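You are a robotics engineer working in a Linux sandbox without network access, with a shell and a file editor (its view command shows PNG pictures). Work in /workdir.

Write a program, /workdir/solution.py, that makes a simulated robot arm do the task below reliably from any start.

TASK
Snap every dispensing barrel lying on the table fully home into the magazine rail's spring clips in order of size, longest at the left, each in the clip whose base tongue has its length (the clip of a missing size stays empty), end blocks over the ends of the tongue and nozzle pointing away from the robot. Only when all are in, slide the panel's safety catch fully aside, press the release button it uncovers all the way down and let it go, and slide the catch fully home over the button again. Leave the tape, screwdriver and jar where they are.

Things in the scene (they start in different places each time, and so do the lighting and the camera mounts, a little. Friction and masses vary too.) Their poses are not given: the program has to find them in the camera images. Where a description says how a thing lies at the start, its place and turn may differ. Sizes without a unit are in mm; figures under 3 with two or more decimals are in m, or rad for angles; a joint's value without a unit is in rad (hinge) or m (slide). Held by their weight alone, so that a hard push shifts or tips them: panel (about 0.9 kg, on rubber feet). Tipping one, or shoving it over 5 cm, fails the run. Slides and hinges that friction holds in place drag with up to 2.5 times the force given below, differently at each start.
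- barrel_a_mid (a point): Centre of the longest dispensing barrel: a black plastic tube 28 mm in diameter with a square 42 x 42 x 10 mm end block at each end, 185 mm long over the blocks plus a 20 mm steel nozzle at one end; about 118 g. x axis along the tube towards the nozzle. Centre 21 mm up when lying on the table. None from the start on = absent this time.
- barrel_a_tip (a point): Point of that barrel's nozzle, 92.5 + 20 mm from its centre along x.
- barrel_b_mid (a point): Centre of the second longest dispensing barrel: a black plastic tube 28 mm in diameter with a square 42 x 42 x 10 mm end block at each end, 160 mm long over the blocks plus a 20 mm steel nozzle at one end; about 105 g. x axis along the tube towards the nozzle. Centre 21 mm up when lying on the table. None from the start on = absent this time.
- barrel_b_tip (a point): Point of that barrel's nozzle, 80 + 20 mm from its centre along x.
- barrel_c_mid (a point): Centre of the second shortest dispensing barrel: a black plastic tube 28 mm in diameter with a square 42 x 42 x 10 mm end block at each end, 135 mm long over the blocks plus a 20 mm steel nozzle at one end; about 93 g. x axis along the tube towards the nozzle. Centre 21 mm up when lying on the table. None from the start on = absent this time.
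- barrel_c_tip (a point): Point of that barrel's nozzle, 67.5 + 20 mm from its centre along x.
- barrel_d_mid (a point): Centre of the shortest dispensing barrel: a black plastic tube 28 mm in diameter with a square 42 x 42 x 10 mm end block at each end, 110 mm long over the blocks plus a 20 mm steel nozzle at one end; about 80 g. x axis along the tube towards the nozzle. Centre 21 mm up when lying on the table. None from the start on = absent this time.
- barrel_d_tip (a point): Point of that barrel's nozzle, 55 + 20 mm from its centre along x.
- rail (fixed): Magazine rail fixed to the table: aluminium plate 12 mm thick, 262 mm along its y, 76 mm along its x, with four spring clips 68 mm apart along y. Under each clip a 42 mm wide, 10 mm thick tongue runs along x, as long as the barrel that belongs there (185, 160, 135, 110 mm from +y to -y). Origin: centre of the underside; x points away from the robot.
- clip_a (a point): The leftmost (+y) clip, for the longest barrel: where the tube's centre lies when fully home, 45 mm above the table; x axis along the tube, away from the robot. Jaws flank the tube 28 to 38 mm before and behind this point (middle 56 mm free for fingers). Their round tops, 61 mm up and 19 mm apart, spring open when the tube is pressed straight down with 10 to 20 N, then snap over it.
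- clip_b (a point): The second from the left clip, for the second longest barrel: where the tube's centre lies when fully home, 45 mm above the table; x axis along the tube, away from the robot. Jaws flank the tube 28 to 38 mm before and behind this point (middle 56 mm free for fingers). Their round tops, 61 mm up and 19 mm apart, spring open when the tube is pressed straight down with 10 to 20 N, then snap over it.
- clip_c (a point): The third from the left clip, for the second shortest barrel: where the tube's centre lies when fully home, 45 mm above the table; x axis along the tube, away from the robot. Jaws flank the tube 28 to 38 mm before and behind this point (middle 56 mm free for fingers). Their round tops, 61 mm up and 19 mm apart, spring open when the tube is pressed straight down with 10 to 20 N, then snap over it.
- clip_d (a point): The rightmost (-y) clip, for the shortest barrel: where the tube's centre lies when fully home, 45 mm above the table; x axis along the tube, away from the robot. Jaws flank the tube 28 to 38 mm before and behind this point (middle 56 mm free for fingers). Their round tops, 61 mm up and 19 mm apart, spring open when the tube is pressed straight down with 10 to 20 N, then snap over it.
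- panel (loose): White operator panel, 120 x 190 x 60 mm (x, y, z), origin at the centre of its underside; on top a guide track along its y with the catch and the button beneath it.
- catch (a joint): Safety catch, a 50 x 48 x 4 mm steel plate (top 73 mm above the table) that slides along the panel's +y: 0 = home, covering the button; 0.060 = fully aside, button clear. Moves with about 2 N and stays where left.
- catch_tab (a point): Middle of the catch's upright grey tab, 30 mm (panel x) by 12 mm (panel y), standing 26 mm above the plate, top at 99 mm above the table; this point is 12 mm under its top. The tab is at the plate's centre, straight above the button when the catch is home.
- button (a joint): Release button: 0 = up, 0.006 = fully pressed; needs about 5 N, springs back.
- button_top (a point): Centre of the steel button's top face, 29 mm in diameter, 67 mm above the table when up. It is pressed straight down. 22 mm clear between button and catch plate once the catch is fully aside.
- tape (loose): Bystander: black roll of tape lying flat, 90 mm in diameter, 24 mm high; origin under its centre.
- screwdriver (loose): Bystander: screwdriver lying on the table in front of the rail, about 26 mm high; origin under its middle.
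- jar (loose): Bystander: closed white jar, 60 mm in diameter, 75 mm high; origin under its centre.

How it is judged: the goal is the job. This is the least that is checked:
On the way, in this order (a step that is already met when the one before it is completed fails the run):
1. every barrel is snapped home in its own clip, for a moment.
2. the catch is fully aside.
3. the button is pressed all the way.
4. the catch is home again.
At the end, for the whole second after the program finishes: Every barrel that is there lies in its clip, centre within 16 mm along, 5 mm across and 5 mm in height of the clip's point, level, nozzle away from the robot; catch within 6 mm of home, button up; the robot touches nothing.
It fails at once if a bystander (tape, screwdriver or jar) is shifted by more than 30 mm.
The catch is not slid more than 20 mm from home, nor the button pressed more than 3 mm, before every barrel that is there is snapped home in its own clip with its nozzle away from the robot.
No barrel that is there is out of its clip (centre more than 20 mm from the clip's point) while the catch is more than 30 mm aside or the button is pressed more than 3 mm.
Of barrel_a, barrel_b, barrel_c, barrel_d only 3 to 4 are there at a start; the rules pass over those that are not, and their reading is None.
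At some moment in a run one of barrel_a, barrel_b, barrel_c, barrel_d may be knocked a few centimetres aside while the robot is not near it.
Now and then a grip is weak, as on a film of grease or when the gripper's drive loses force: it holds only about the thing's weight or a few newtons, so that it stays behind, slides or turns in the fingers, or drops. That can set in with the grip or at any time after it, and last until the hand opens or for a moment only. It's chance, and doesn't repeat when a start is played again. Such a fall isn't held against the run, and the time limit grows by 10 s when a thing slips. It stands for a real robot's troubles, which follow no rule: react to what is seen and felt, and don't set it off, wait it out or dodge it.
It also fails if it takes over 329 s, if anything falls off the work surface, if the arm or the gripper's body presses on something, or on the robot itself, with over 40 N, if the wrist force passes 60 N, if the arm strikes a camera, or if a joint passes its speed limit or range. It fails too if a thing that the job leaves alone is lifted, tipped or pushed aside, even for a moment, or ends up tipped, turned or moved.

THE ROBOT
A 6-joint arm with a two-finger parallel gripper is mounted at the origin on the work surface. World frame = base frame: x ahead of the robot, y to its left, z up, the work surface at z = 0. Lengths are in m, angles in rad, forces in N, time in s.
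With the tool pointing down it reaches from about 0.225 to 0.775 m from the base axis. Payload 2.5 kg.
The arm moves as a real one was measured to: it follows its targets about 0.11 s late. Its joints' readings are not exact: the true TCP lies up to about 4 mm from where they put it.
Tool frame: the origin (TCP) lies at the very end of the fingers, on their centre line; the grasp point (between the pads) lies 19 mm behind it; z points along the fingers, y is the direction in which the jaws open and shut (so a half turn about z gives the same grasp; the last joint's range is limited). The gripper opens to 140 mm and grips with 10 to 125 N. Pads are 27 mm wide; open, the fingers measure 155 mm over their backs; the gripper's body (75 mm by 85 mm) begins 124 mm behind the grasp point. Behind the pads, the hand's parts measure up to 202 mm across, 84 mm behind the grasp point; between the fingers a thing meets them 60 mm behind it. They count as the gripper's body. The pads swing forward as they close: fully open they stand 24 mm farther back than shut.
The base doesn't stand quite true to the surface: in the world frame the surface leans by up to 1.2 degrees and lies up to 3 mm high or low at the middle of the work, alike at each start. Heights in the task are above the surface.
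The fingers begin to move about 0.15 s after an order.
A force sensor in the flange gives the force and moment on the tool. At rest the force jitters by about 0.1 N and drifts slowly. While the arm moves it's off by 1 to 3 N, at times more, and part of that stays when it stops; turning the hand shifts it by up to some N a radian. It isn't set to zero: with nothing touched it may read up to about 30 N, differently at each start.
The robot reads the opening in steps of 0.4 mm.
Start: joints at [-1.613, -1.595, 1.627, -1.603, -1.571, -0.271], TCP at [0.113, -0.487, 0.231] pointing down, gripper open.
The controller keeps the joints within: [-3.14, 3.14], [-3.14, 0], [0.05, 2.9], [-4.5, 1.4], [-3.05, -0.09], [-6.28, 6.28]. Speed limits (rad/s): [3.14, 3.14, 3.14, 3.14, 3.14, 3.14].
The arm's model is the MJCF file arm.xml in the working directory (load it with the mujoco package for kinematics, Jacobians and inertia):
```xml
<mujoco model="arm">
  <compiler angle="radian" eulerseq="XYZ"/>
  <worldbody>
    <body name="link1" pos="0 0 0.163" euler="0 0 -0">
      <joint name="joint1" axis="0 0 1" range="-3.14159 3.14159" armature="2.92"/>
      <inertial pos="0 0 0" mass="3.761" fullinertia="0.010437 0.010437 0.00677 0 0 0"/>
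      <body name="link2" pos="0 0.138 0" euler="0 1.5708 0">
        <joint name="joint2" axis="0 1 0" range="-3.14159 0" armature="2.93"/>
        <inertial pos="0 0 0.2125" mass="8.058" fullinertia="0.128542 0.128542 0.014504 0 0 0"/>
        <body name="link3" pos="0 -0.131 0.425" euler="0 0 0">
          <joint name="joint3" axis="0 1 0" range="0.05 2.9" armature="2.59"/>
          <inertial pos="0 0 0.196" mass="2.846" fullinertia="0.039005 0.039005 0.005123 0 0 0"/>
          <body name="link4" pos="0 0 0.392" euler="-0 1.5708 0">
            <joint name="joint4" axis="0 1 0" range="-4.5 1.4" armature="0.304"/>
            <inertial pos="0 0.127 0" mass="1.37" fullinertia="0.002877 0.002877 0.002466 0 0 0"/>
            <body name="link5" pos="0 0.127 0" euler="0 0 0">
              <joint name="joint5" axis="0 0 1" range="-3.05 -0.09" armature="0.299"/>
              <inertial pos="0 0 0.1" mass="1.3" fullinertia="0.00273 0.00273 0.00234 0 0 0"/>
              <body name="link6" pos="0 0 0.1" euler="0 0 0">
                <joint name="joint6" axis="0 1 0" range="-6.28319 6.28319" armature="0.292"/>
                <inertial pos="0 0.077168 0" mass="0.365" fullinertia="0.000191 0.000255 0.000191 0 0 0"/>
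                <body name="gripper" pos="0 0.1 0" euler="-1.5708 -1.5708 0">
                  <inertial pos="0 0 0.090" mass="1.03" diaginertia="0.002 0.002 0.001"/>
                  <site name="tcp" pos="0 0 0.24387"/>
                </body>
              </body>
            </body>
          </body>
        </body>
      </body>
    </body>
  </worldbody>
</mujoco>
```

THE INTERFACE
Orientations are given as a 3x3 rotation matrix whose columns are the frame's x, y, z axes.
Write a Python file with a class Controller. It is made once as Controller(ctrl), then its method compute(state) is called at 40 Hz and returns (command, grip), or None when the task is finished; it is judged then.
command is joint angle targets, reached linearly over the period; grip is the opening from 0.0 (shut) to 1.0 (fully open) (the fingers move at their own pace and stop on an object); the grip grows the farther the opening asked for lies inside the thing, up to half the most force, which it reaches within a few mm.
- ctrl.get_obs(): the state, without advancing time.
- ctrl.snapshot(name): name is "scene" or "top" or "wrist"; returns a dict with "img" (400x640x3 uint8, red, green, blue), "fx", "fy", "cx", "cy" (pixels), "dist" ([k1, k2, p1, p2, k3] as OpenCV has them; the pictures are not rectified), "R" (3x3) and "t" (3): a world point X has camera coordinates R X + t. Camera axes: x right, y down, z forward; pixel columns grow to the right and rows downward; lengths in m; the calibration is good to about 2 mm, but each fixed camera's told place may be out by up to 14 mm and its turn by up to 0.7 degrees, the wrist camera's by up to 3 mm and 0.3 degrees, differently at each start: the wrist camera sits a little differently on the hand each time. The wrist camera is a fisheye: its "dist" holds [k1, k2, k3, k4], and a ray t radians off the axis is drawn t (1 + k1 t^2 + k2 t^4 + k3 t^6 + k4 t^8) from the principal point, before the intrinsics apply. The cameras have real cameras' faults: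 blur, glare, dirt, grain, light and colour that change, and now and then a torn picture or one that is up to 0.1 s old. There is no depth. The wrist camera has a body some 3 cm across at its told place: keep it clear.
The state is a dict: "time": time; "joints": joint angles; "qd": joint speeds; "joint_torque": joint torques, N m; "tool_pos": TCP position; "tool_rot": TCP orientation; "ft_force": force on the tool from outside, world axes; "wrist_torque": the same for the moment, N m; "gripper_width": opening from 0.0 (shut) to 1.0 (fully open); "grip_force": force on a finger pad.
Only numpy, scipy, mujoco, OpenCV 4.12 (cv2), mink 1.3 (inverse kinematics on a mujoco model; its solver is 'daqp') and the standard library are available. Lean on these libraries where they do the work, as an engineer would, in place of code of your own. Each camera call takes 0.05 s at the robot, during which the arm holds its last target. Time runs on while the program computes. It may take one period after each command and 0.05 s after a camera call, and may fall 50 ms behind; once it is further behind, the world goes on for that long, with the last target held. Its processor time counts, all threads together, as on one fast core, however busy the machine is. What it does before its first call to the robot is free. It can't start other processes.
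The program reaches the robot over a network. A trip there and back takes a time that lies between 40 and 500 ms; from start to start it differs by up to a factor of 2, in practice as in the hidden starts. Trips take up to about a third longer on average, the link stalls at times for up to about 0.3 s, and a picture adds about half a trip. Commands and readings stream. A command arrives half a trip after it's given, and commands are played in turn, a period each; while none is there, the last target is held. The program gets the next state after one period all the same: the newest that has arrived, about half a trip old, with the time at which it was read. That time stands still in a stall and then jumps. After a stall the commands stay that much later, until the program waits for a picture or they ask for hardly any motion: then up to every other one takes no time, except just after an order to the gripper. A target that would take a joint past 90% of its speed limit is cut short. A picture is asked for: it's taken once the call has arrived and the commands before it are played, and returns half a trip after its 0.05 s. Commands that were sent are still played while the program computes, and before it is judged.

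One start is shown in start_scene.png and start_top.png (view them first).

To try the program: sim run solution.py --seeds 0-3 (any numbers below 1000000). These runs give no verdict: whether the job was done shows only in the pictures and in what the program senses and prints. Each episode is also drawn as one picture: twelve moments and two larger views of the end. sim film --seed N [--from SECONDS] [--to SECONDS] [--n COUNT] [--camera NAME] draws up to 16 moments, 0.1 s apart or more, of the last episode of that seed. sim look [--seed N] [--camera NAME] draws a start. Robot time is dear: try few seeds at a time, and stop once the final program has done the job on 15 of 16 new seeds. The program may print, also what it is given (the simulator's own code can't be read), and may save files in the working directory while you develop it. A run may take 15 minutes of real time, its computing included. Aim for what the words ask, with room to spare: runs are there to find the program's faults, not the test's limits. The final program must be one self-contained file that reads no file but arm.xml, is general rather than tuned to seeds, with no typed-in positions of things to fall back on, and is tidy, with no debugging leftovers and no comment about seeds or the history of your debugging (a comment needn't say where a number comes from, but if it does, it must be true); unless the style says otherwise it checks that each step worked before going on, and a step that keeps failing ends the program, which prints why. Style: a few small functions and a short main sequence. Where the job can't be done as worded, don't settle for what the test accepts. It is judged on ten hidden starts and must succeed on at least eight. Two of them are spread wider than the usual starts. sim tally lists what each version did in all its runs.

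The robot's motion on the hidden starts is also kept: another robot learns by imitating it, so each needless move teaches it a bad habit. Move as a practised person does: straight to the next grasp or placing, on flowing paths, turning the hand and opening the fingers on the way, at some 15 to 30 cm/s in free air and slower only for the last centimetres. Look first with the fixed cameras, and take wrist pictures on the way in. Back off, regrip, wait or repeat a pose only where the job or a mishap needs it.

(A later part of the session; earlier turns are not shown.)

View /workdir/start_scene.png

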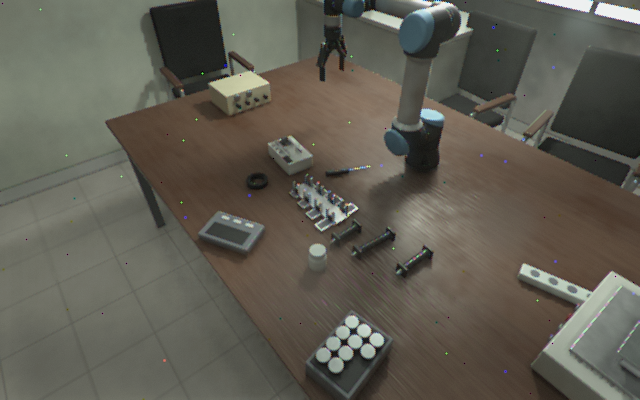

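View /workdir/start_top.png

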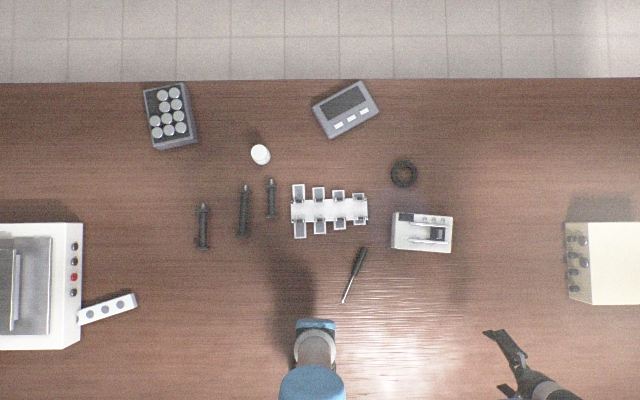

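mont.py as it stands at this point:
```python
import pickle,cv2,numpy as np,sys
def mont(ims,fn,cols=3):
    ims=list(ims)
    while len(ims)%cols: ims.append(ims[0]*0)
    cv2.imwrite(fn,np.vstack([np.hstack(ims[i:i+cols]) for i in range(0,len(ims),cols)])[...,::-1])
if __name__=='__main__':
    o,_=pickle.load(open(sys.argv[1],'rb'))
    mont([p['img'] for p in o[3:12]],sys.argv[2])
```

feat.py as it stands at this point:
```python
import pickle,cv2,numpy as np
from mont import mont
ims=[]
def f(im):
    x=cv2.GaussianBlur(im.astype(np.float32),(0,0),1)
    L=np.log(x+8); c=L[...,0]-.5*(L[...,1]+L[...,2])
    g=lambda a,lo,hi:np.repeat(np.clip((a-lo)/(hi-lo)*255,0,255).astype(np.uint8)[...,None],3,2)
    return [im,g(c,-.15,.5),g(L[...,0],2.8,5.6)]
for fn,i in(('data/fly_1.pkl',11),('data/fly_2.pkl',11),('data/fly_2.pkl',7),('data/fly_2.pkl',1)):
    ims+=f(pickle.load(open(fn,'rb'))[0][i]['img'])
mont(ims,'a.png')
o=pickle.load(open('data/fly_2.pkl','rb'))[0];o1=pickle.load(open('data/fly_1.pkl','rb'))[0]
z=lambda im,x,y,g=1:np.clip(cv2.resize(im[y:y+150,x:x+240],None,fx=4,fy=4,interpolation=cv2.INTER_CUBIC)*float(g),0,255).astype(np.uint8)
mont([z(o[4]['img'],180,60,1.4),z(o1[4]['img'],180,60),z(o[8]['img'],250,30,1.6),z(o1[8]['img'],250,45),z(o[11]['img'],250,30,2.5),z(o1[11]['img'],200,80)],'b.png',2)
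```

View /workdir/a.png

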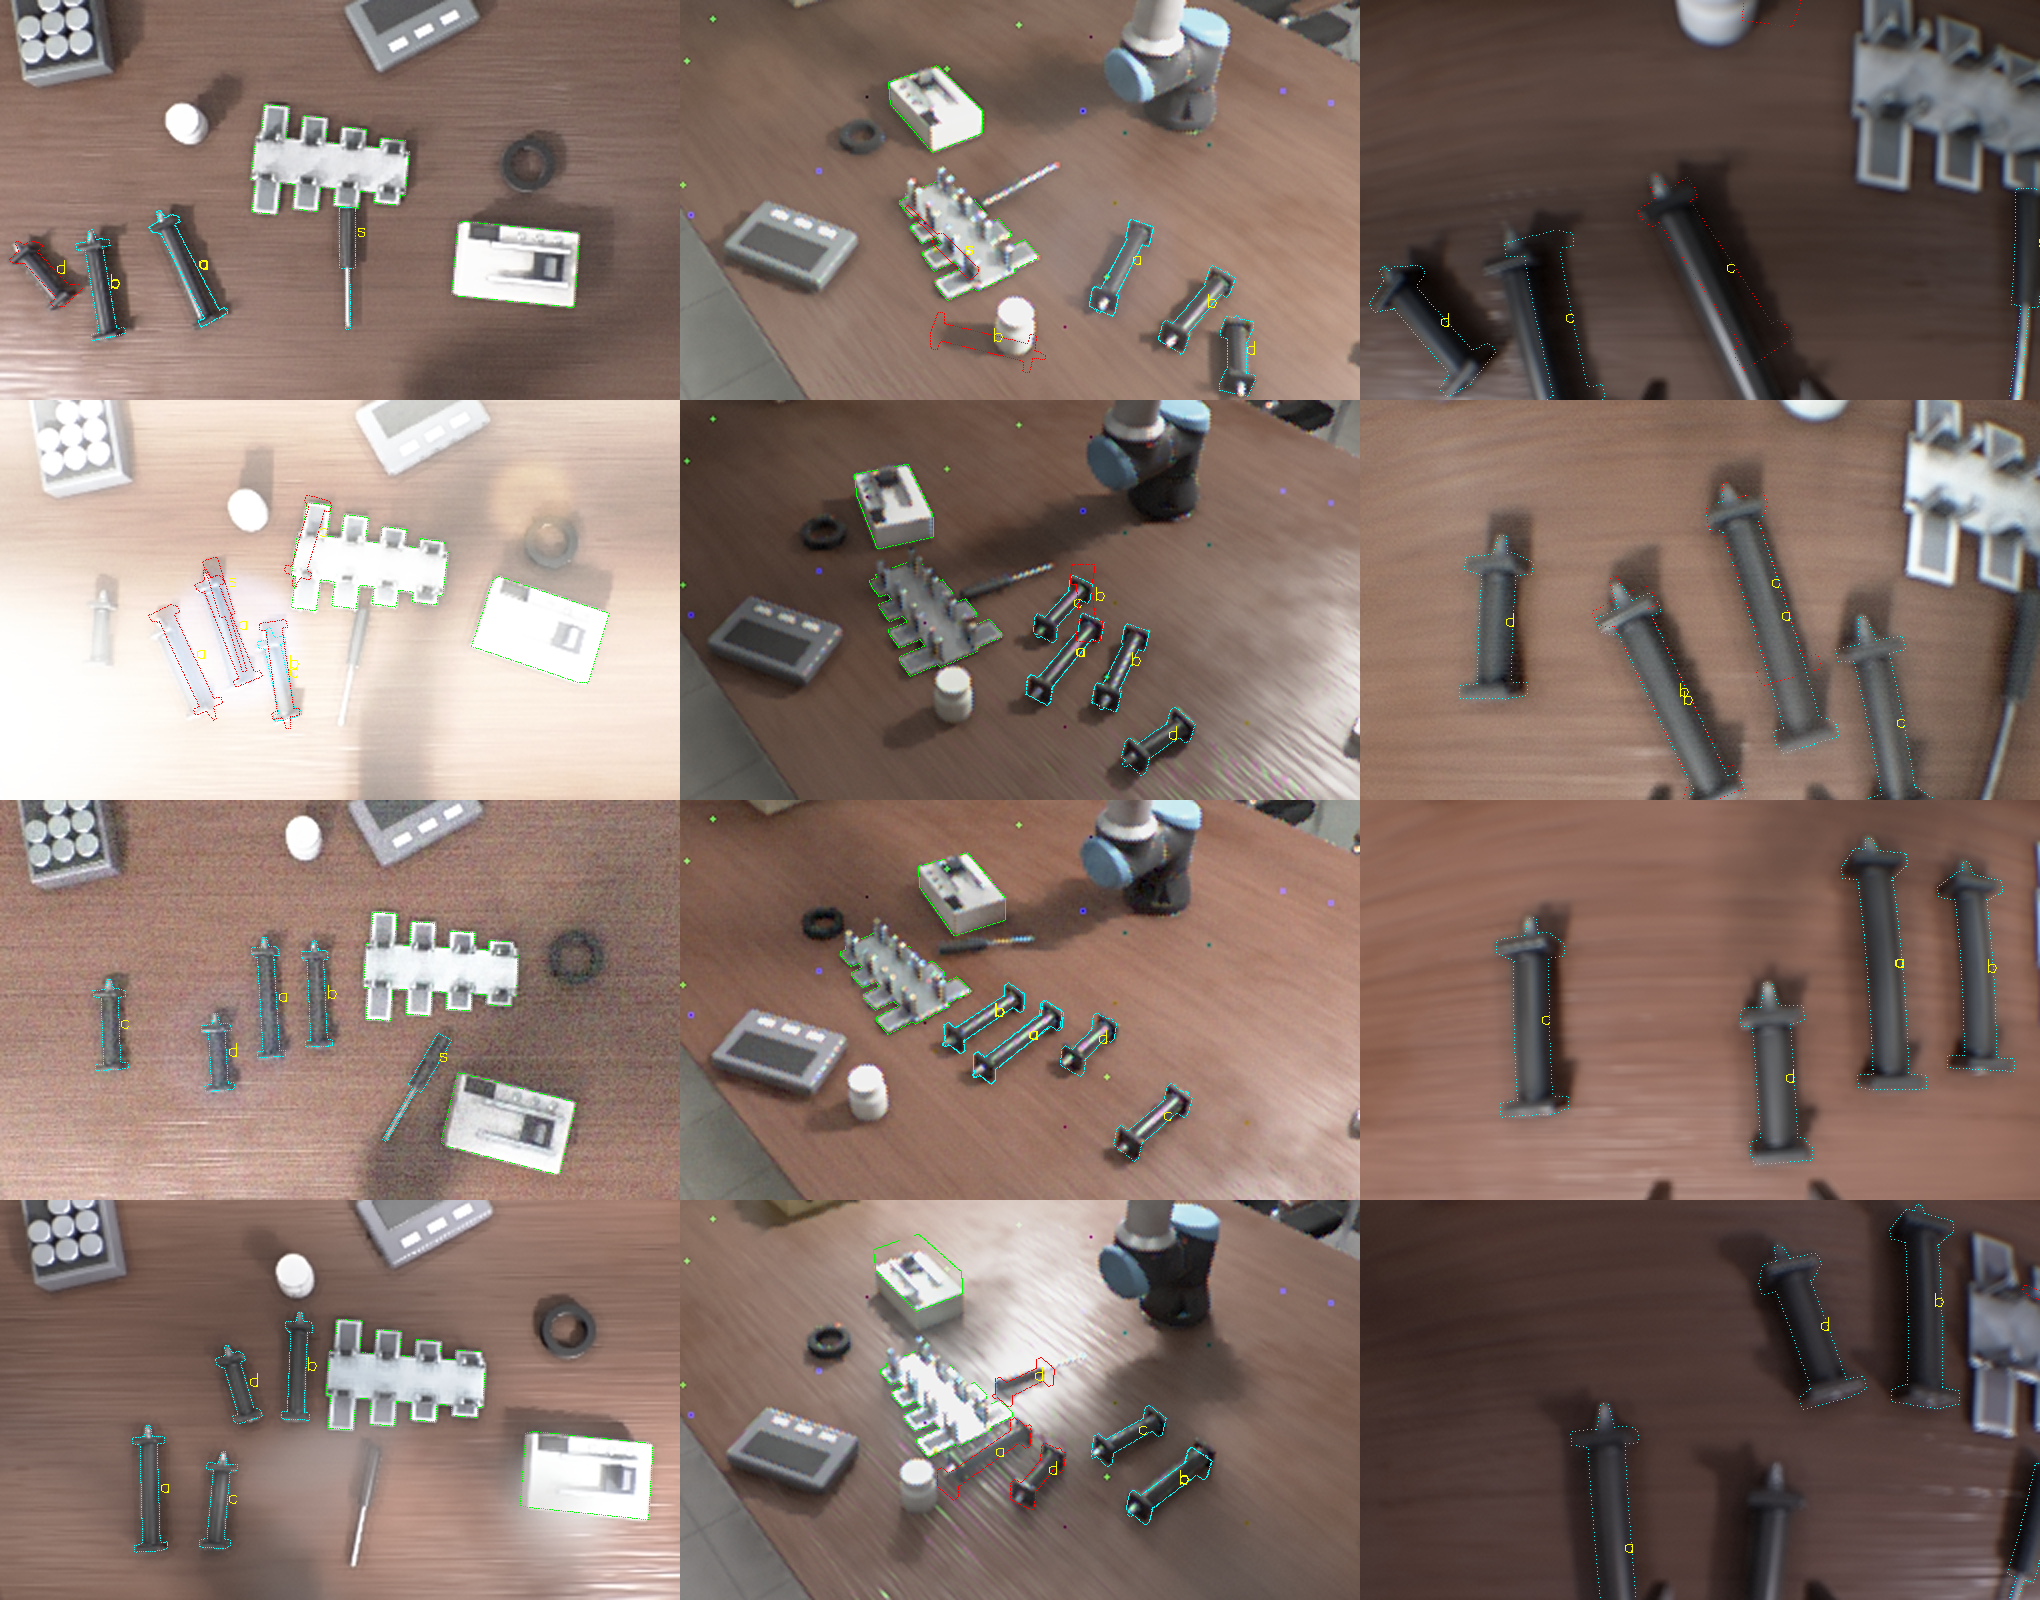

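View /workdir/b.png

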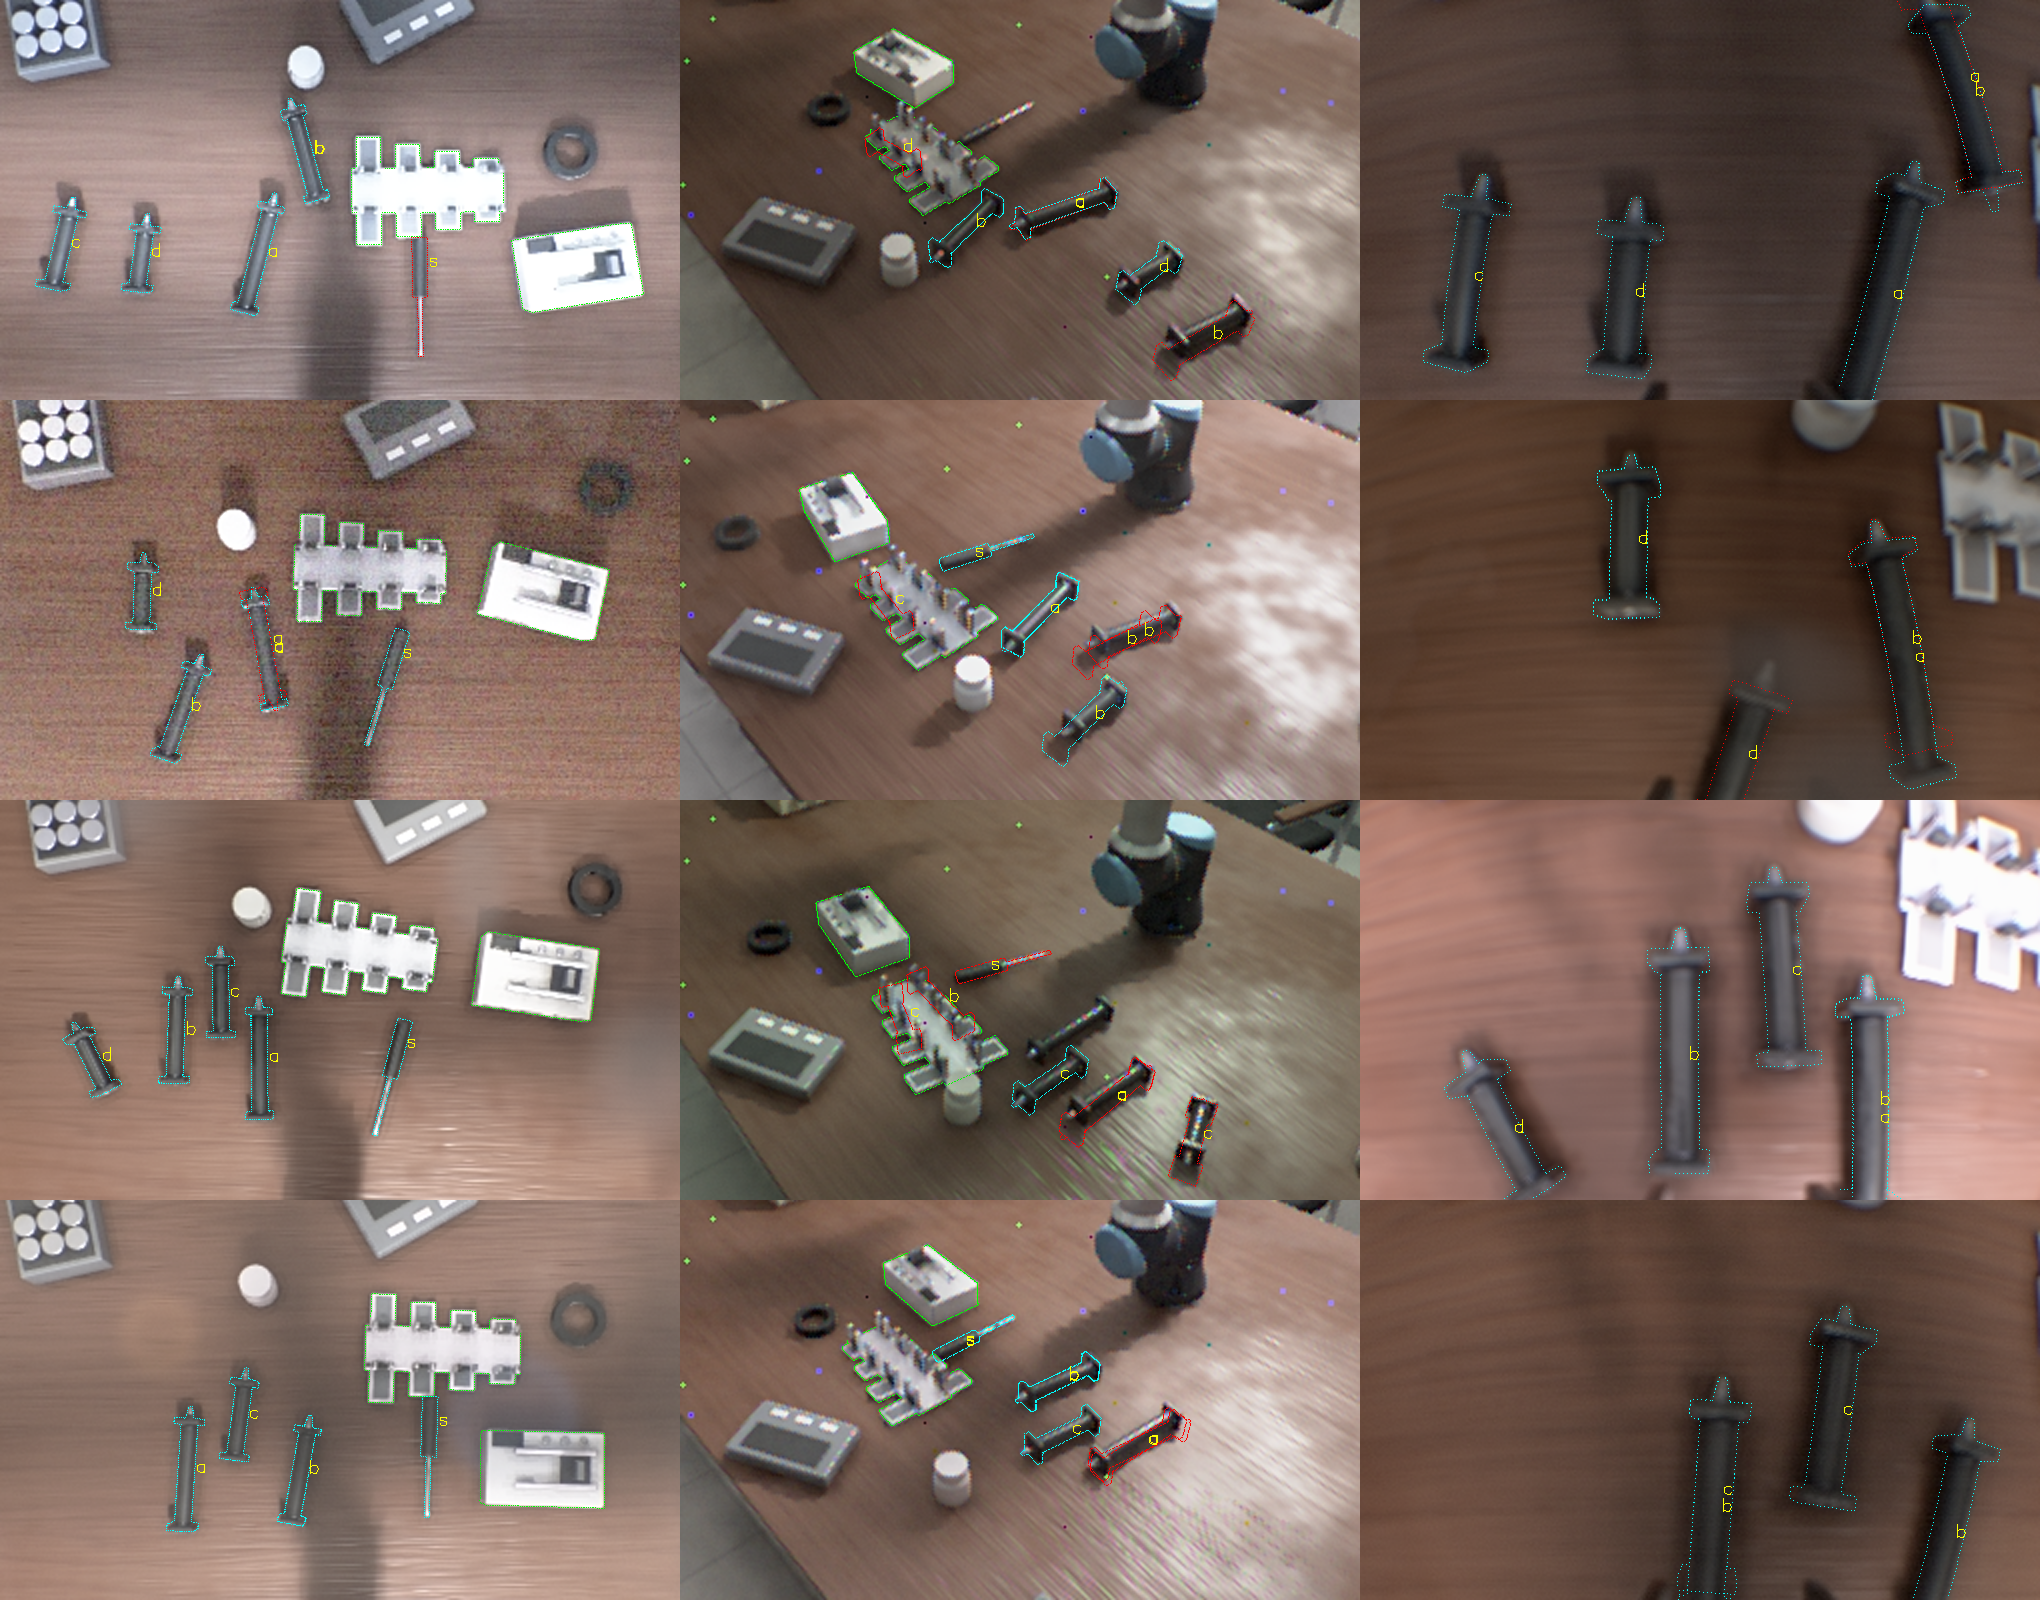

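```bash
cd /workdir; cat > feat.py <<'E'
import pickle,cv2,numpy as np,glob
from mont import mont
ims=[]
def g(a):
    lo,hi=np.percentile(a[:200],[1,97]);return np.repeat(np.clip((a-lo)/(hi-lo)*255,0,255).astype(np.uint8)[...,None],3,2)
fs=sorted(glob.glob('data/sv*'))
for k,i in((0,3),(4,3),(5,3),(7,3),(1,0),(5,1)):
    im=pickle.load(open(fs[k],'rb'))[0][i]['img'][20:300,100:500]
    x=cv2.GaussianBlur(im.astype(np.float32),(0,0),1)
    print(np.percentile(x,[.1,1,50],axis=(0,1)))
    ims.append(np.uint8(np.clip(x*120/np.median(x),0,255)))
    for o,b in((12,.35),(12,0),(2,0),(2,.15)):
        L=np.log(x+o); ims.append(g(L[...,0]-.5*(L[...,1]+L[...,2])+b*L[...,0]))
mont(ims,'a.png',5)
E
python feat.py
```

View /workdir/a.png

```text
[[ 0.64583971  0.80925293  1.11478281]
 [ 7.30350186  4.42960996  3.27846054]
 [77.23550797 61.11497879 55.24701691]]
[[ 2.11602299  1.90827377  1.84935757]
 [11.71735175  7.58542483  6.59656358]
 [75.91283035 59.65213203 54.14927864]]
[[ 1.51655536  0.59601194  0.09018749]
 [14.1468932   7.58573205  3.69714351]
 [83.68916702 59.7977829  45.63394547]]
[[ 3.26785126  2.11352316  1.32745424]
 [16.67502665 10.11844786  6.37661668]
 [96.44518661 70.60207367 59.10724258]]
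[[153.30072127 148.177765   142.20610957]
 [180.07628708 164.4188588  153.89949783]
 [244.92208862 232.99953461 225.3276825 ]]
[[ 36.42141423  35.01068208  35.39943334]
 [ 44.71727791  42.66604523  42.75283241]
 [128.95981598 110.4013443  102.80242538]]
```

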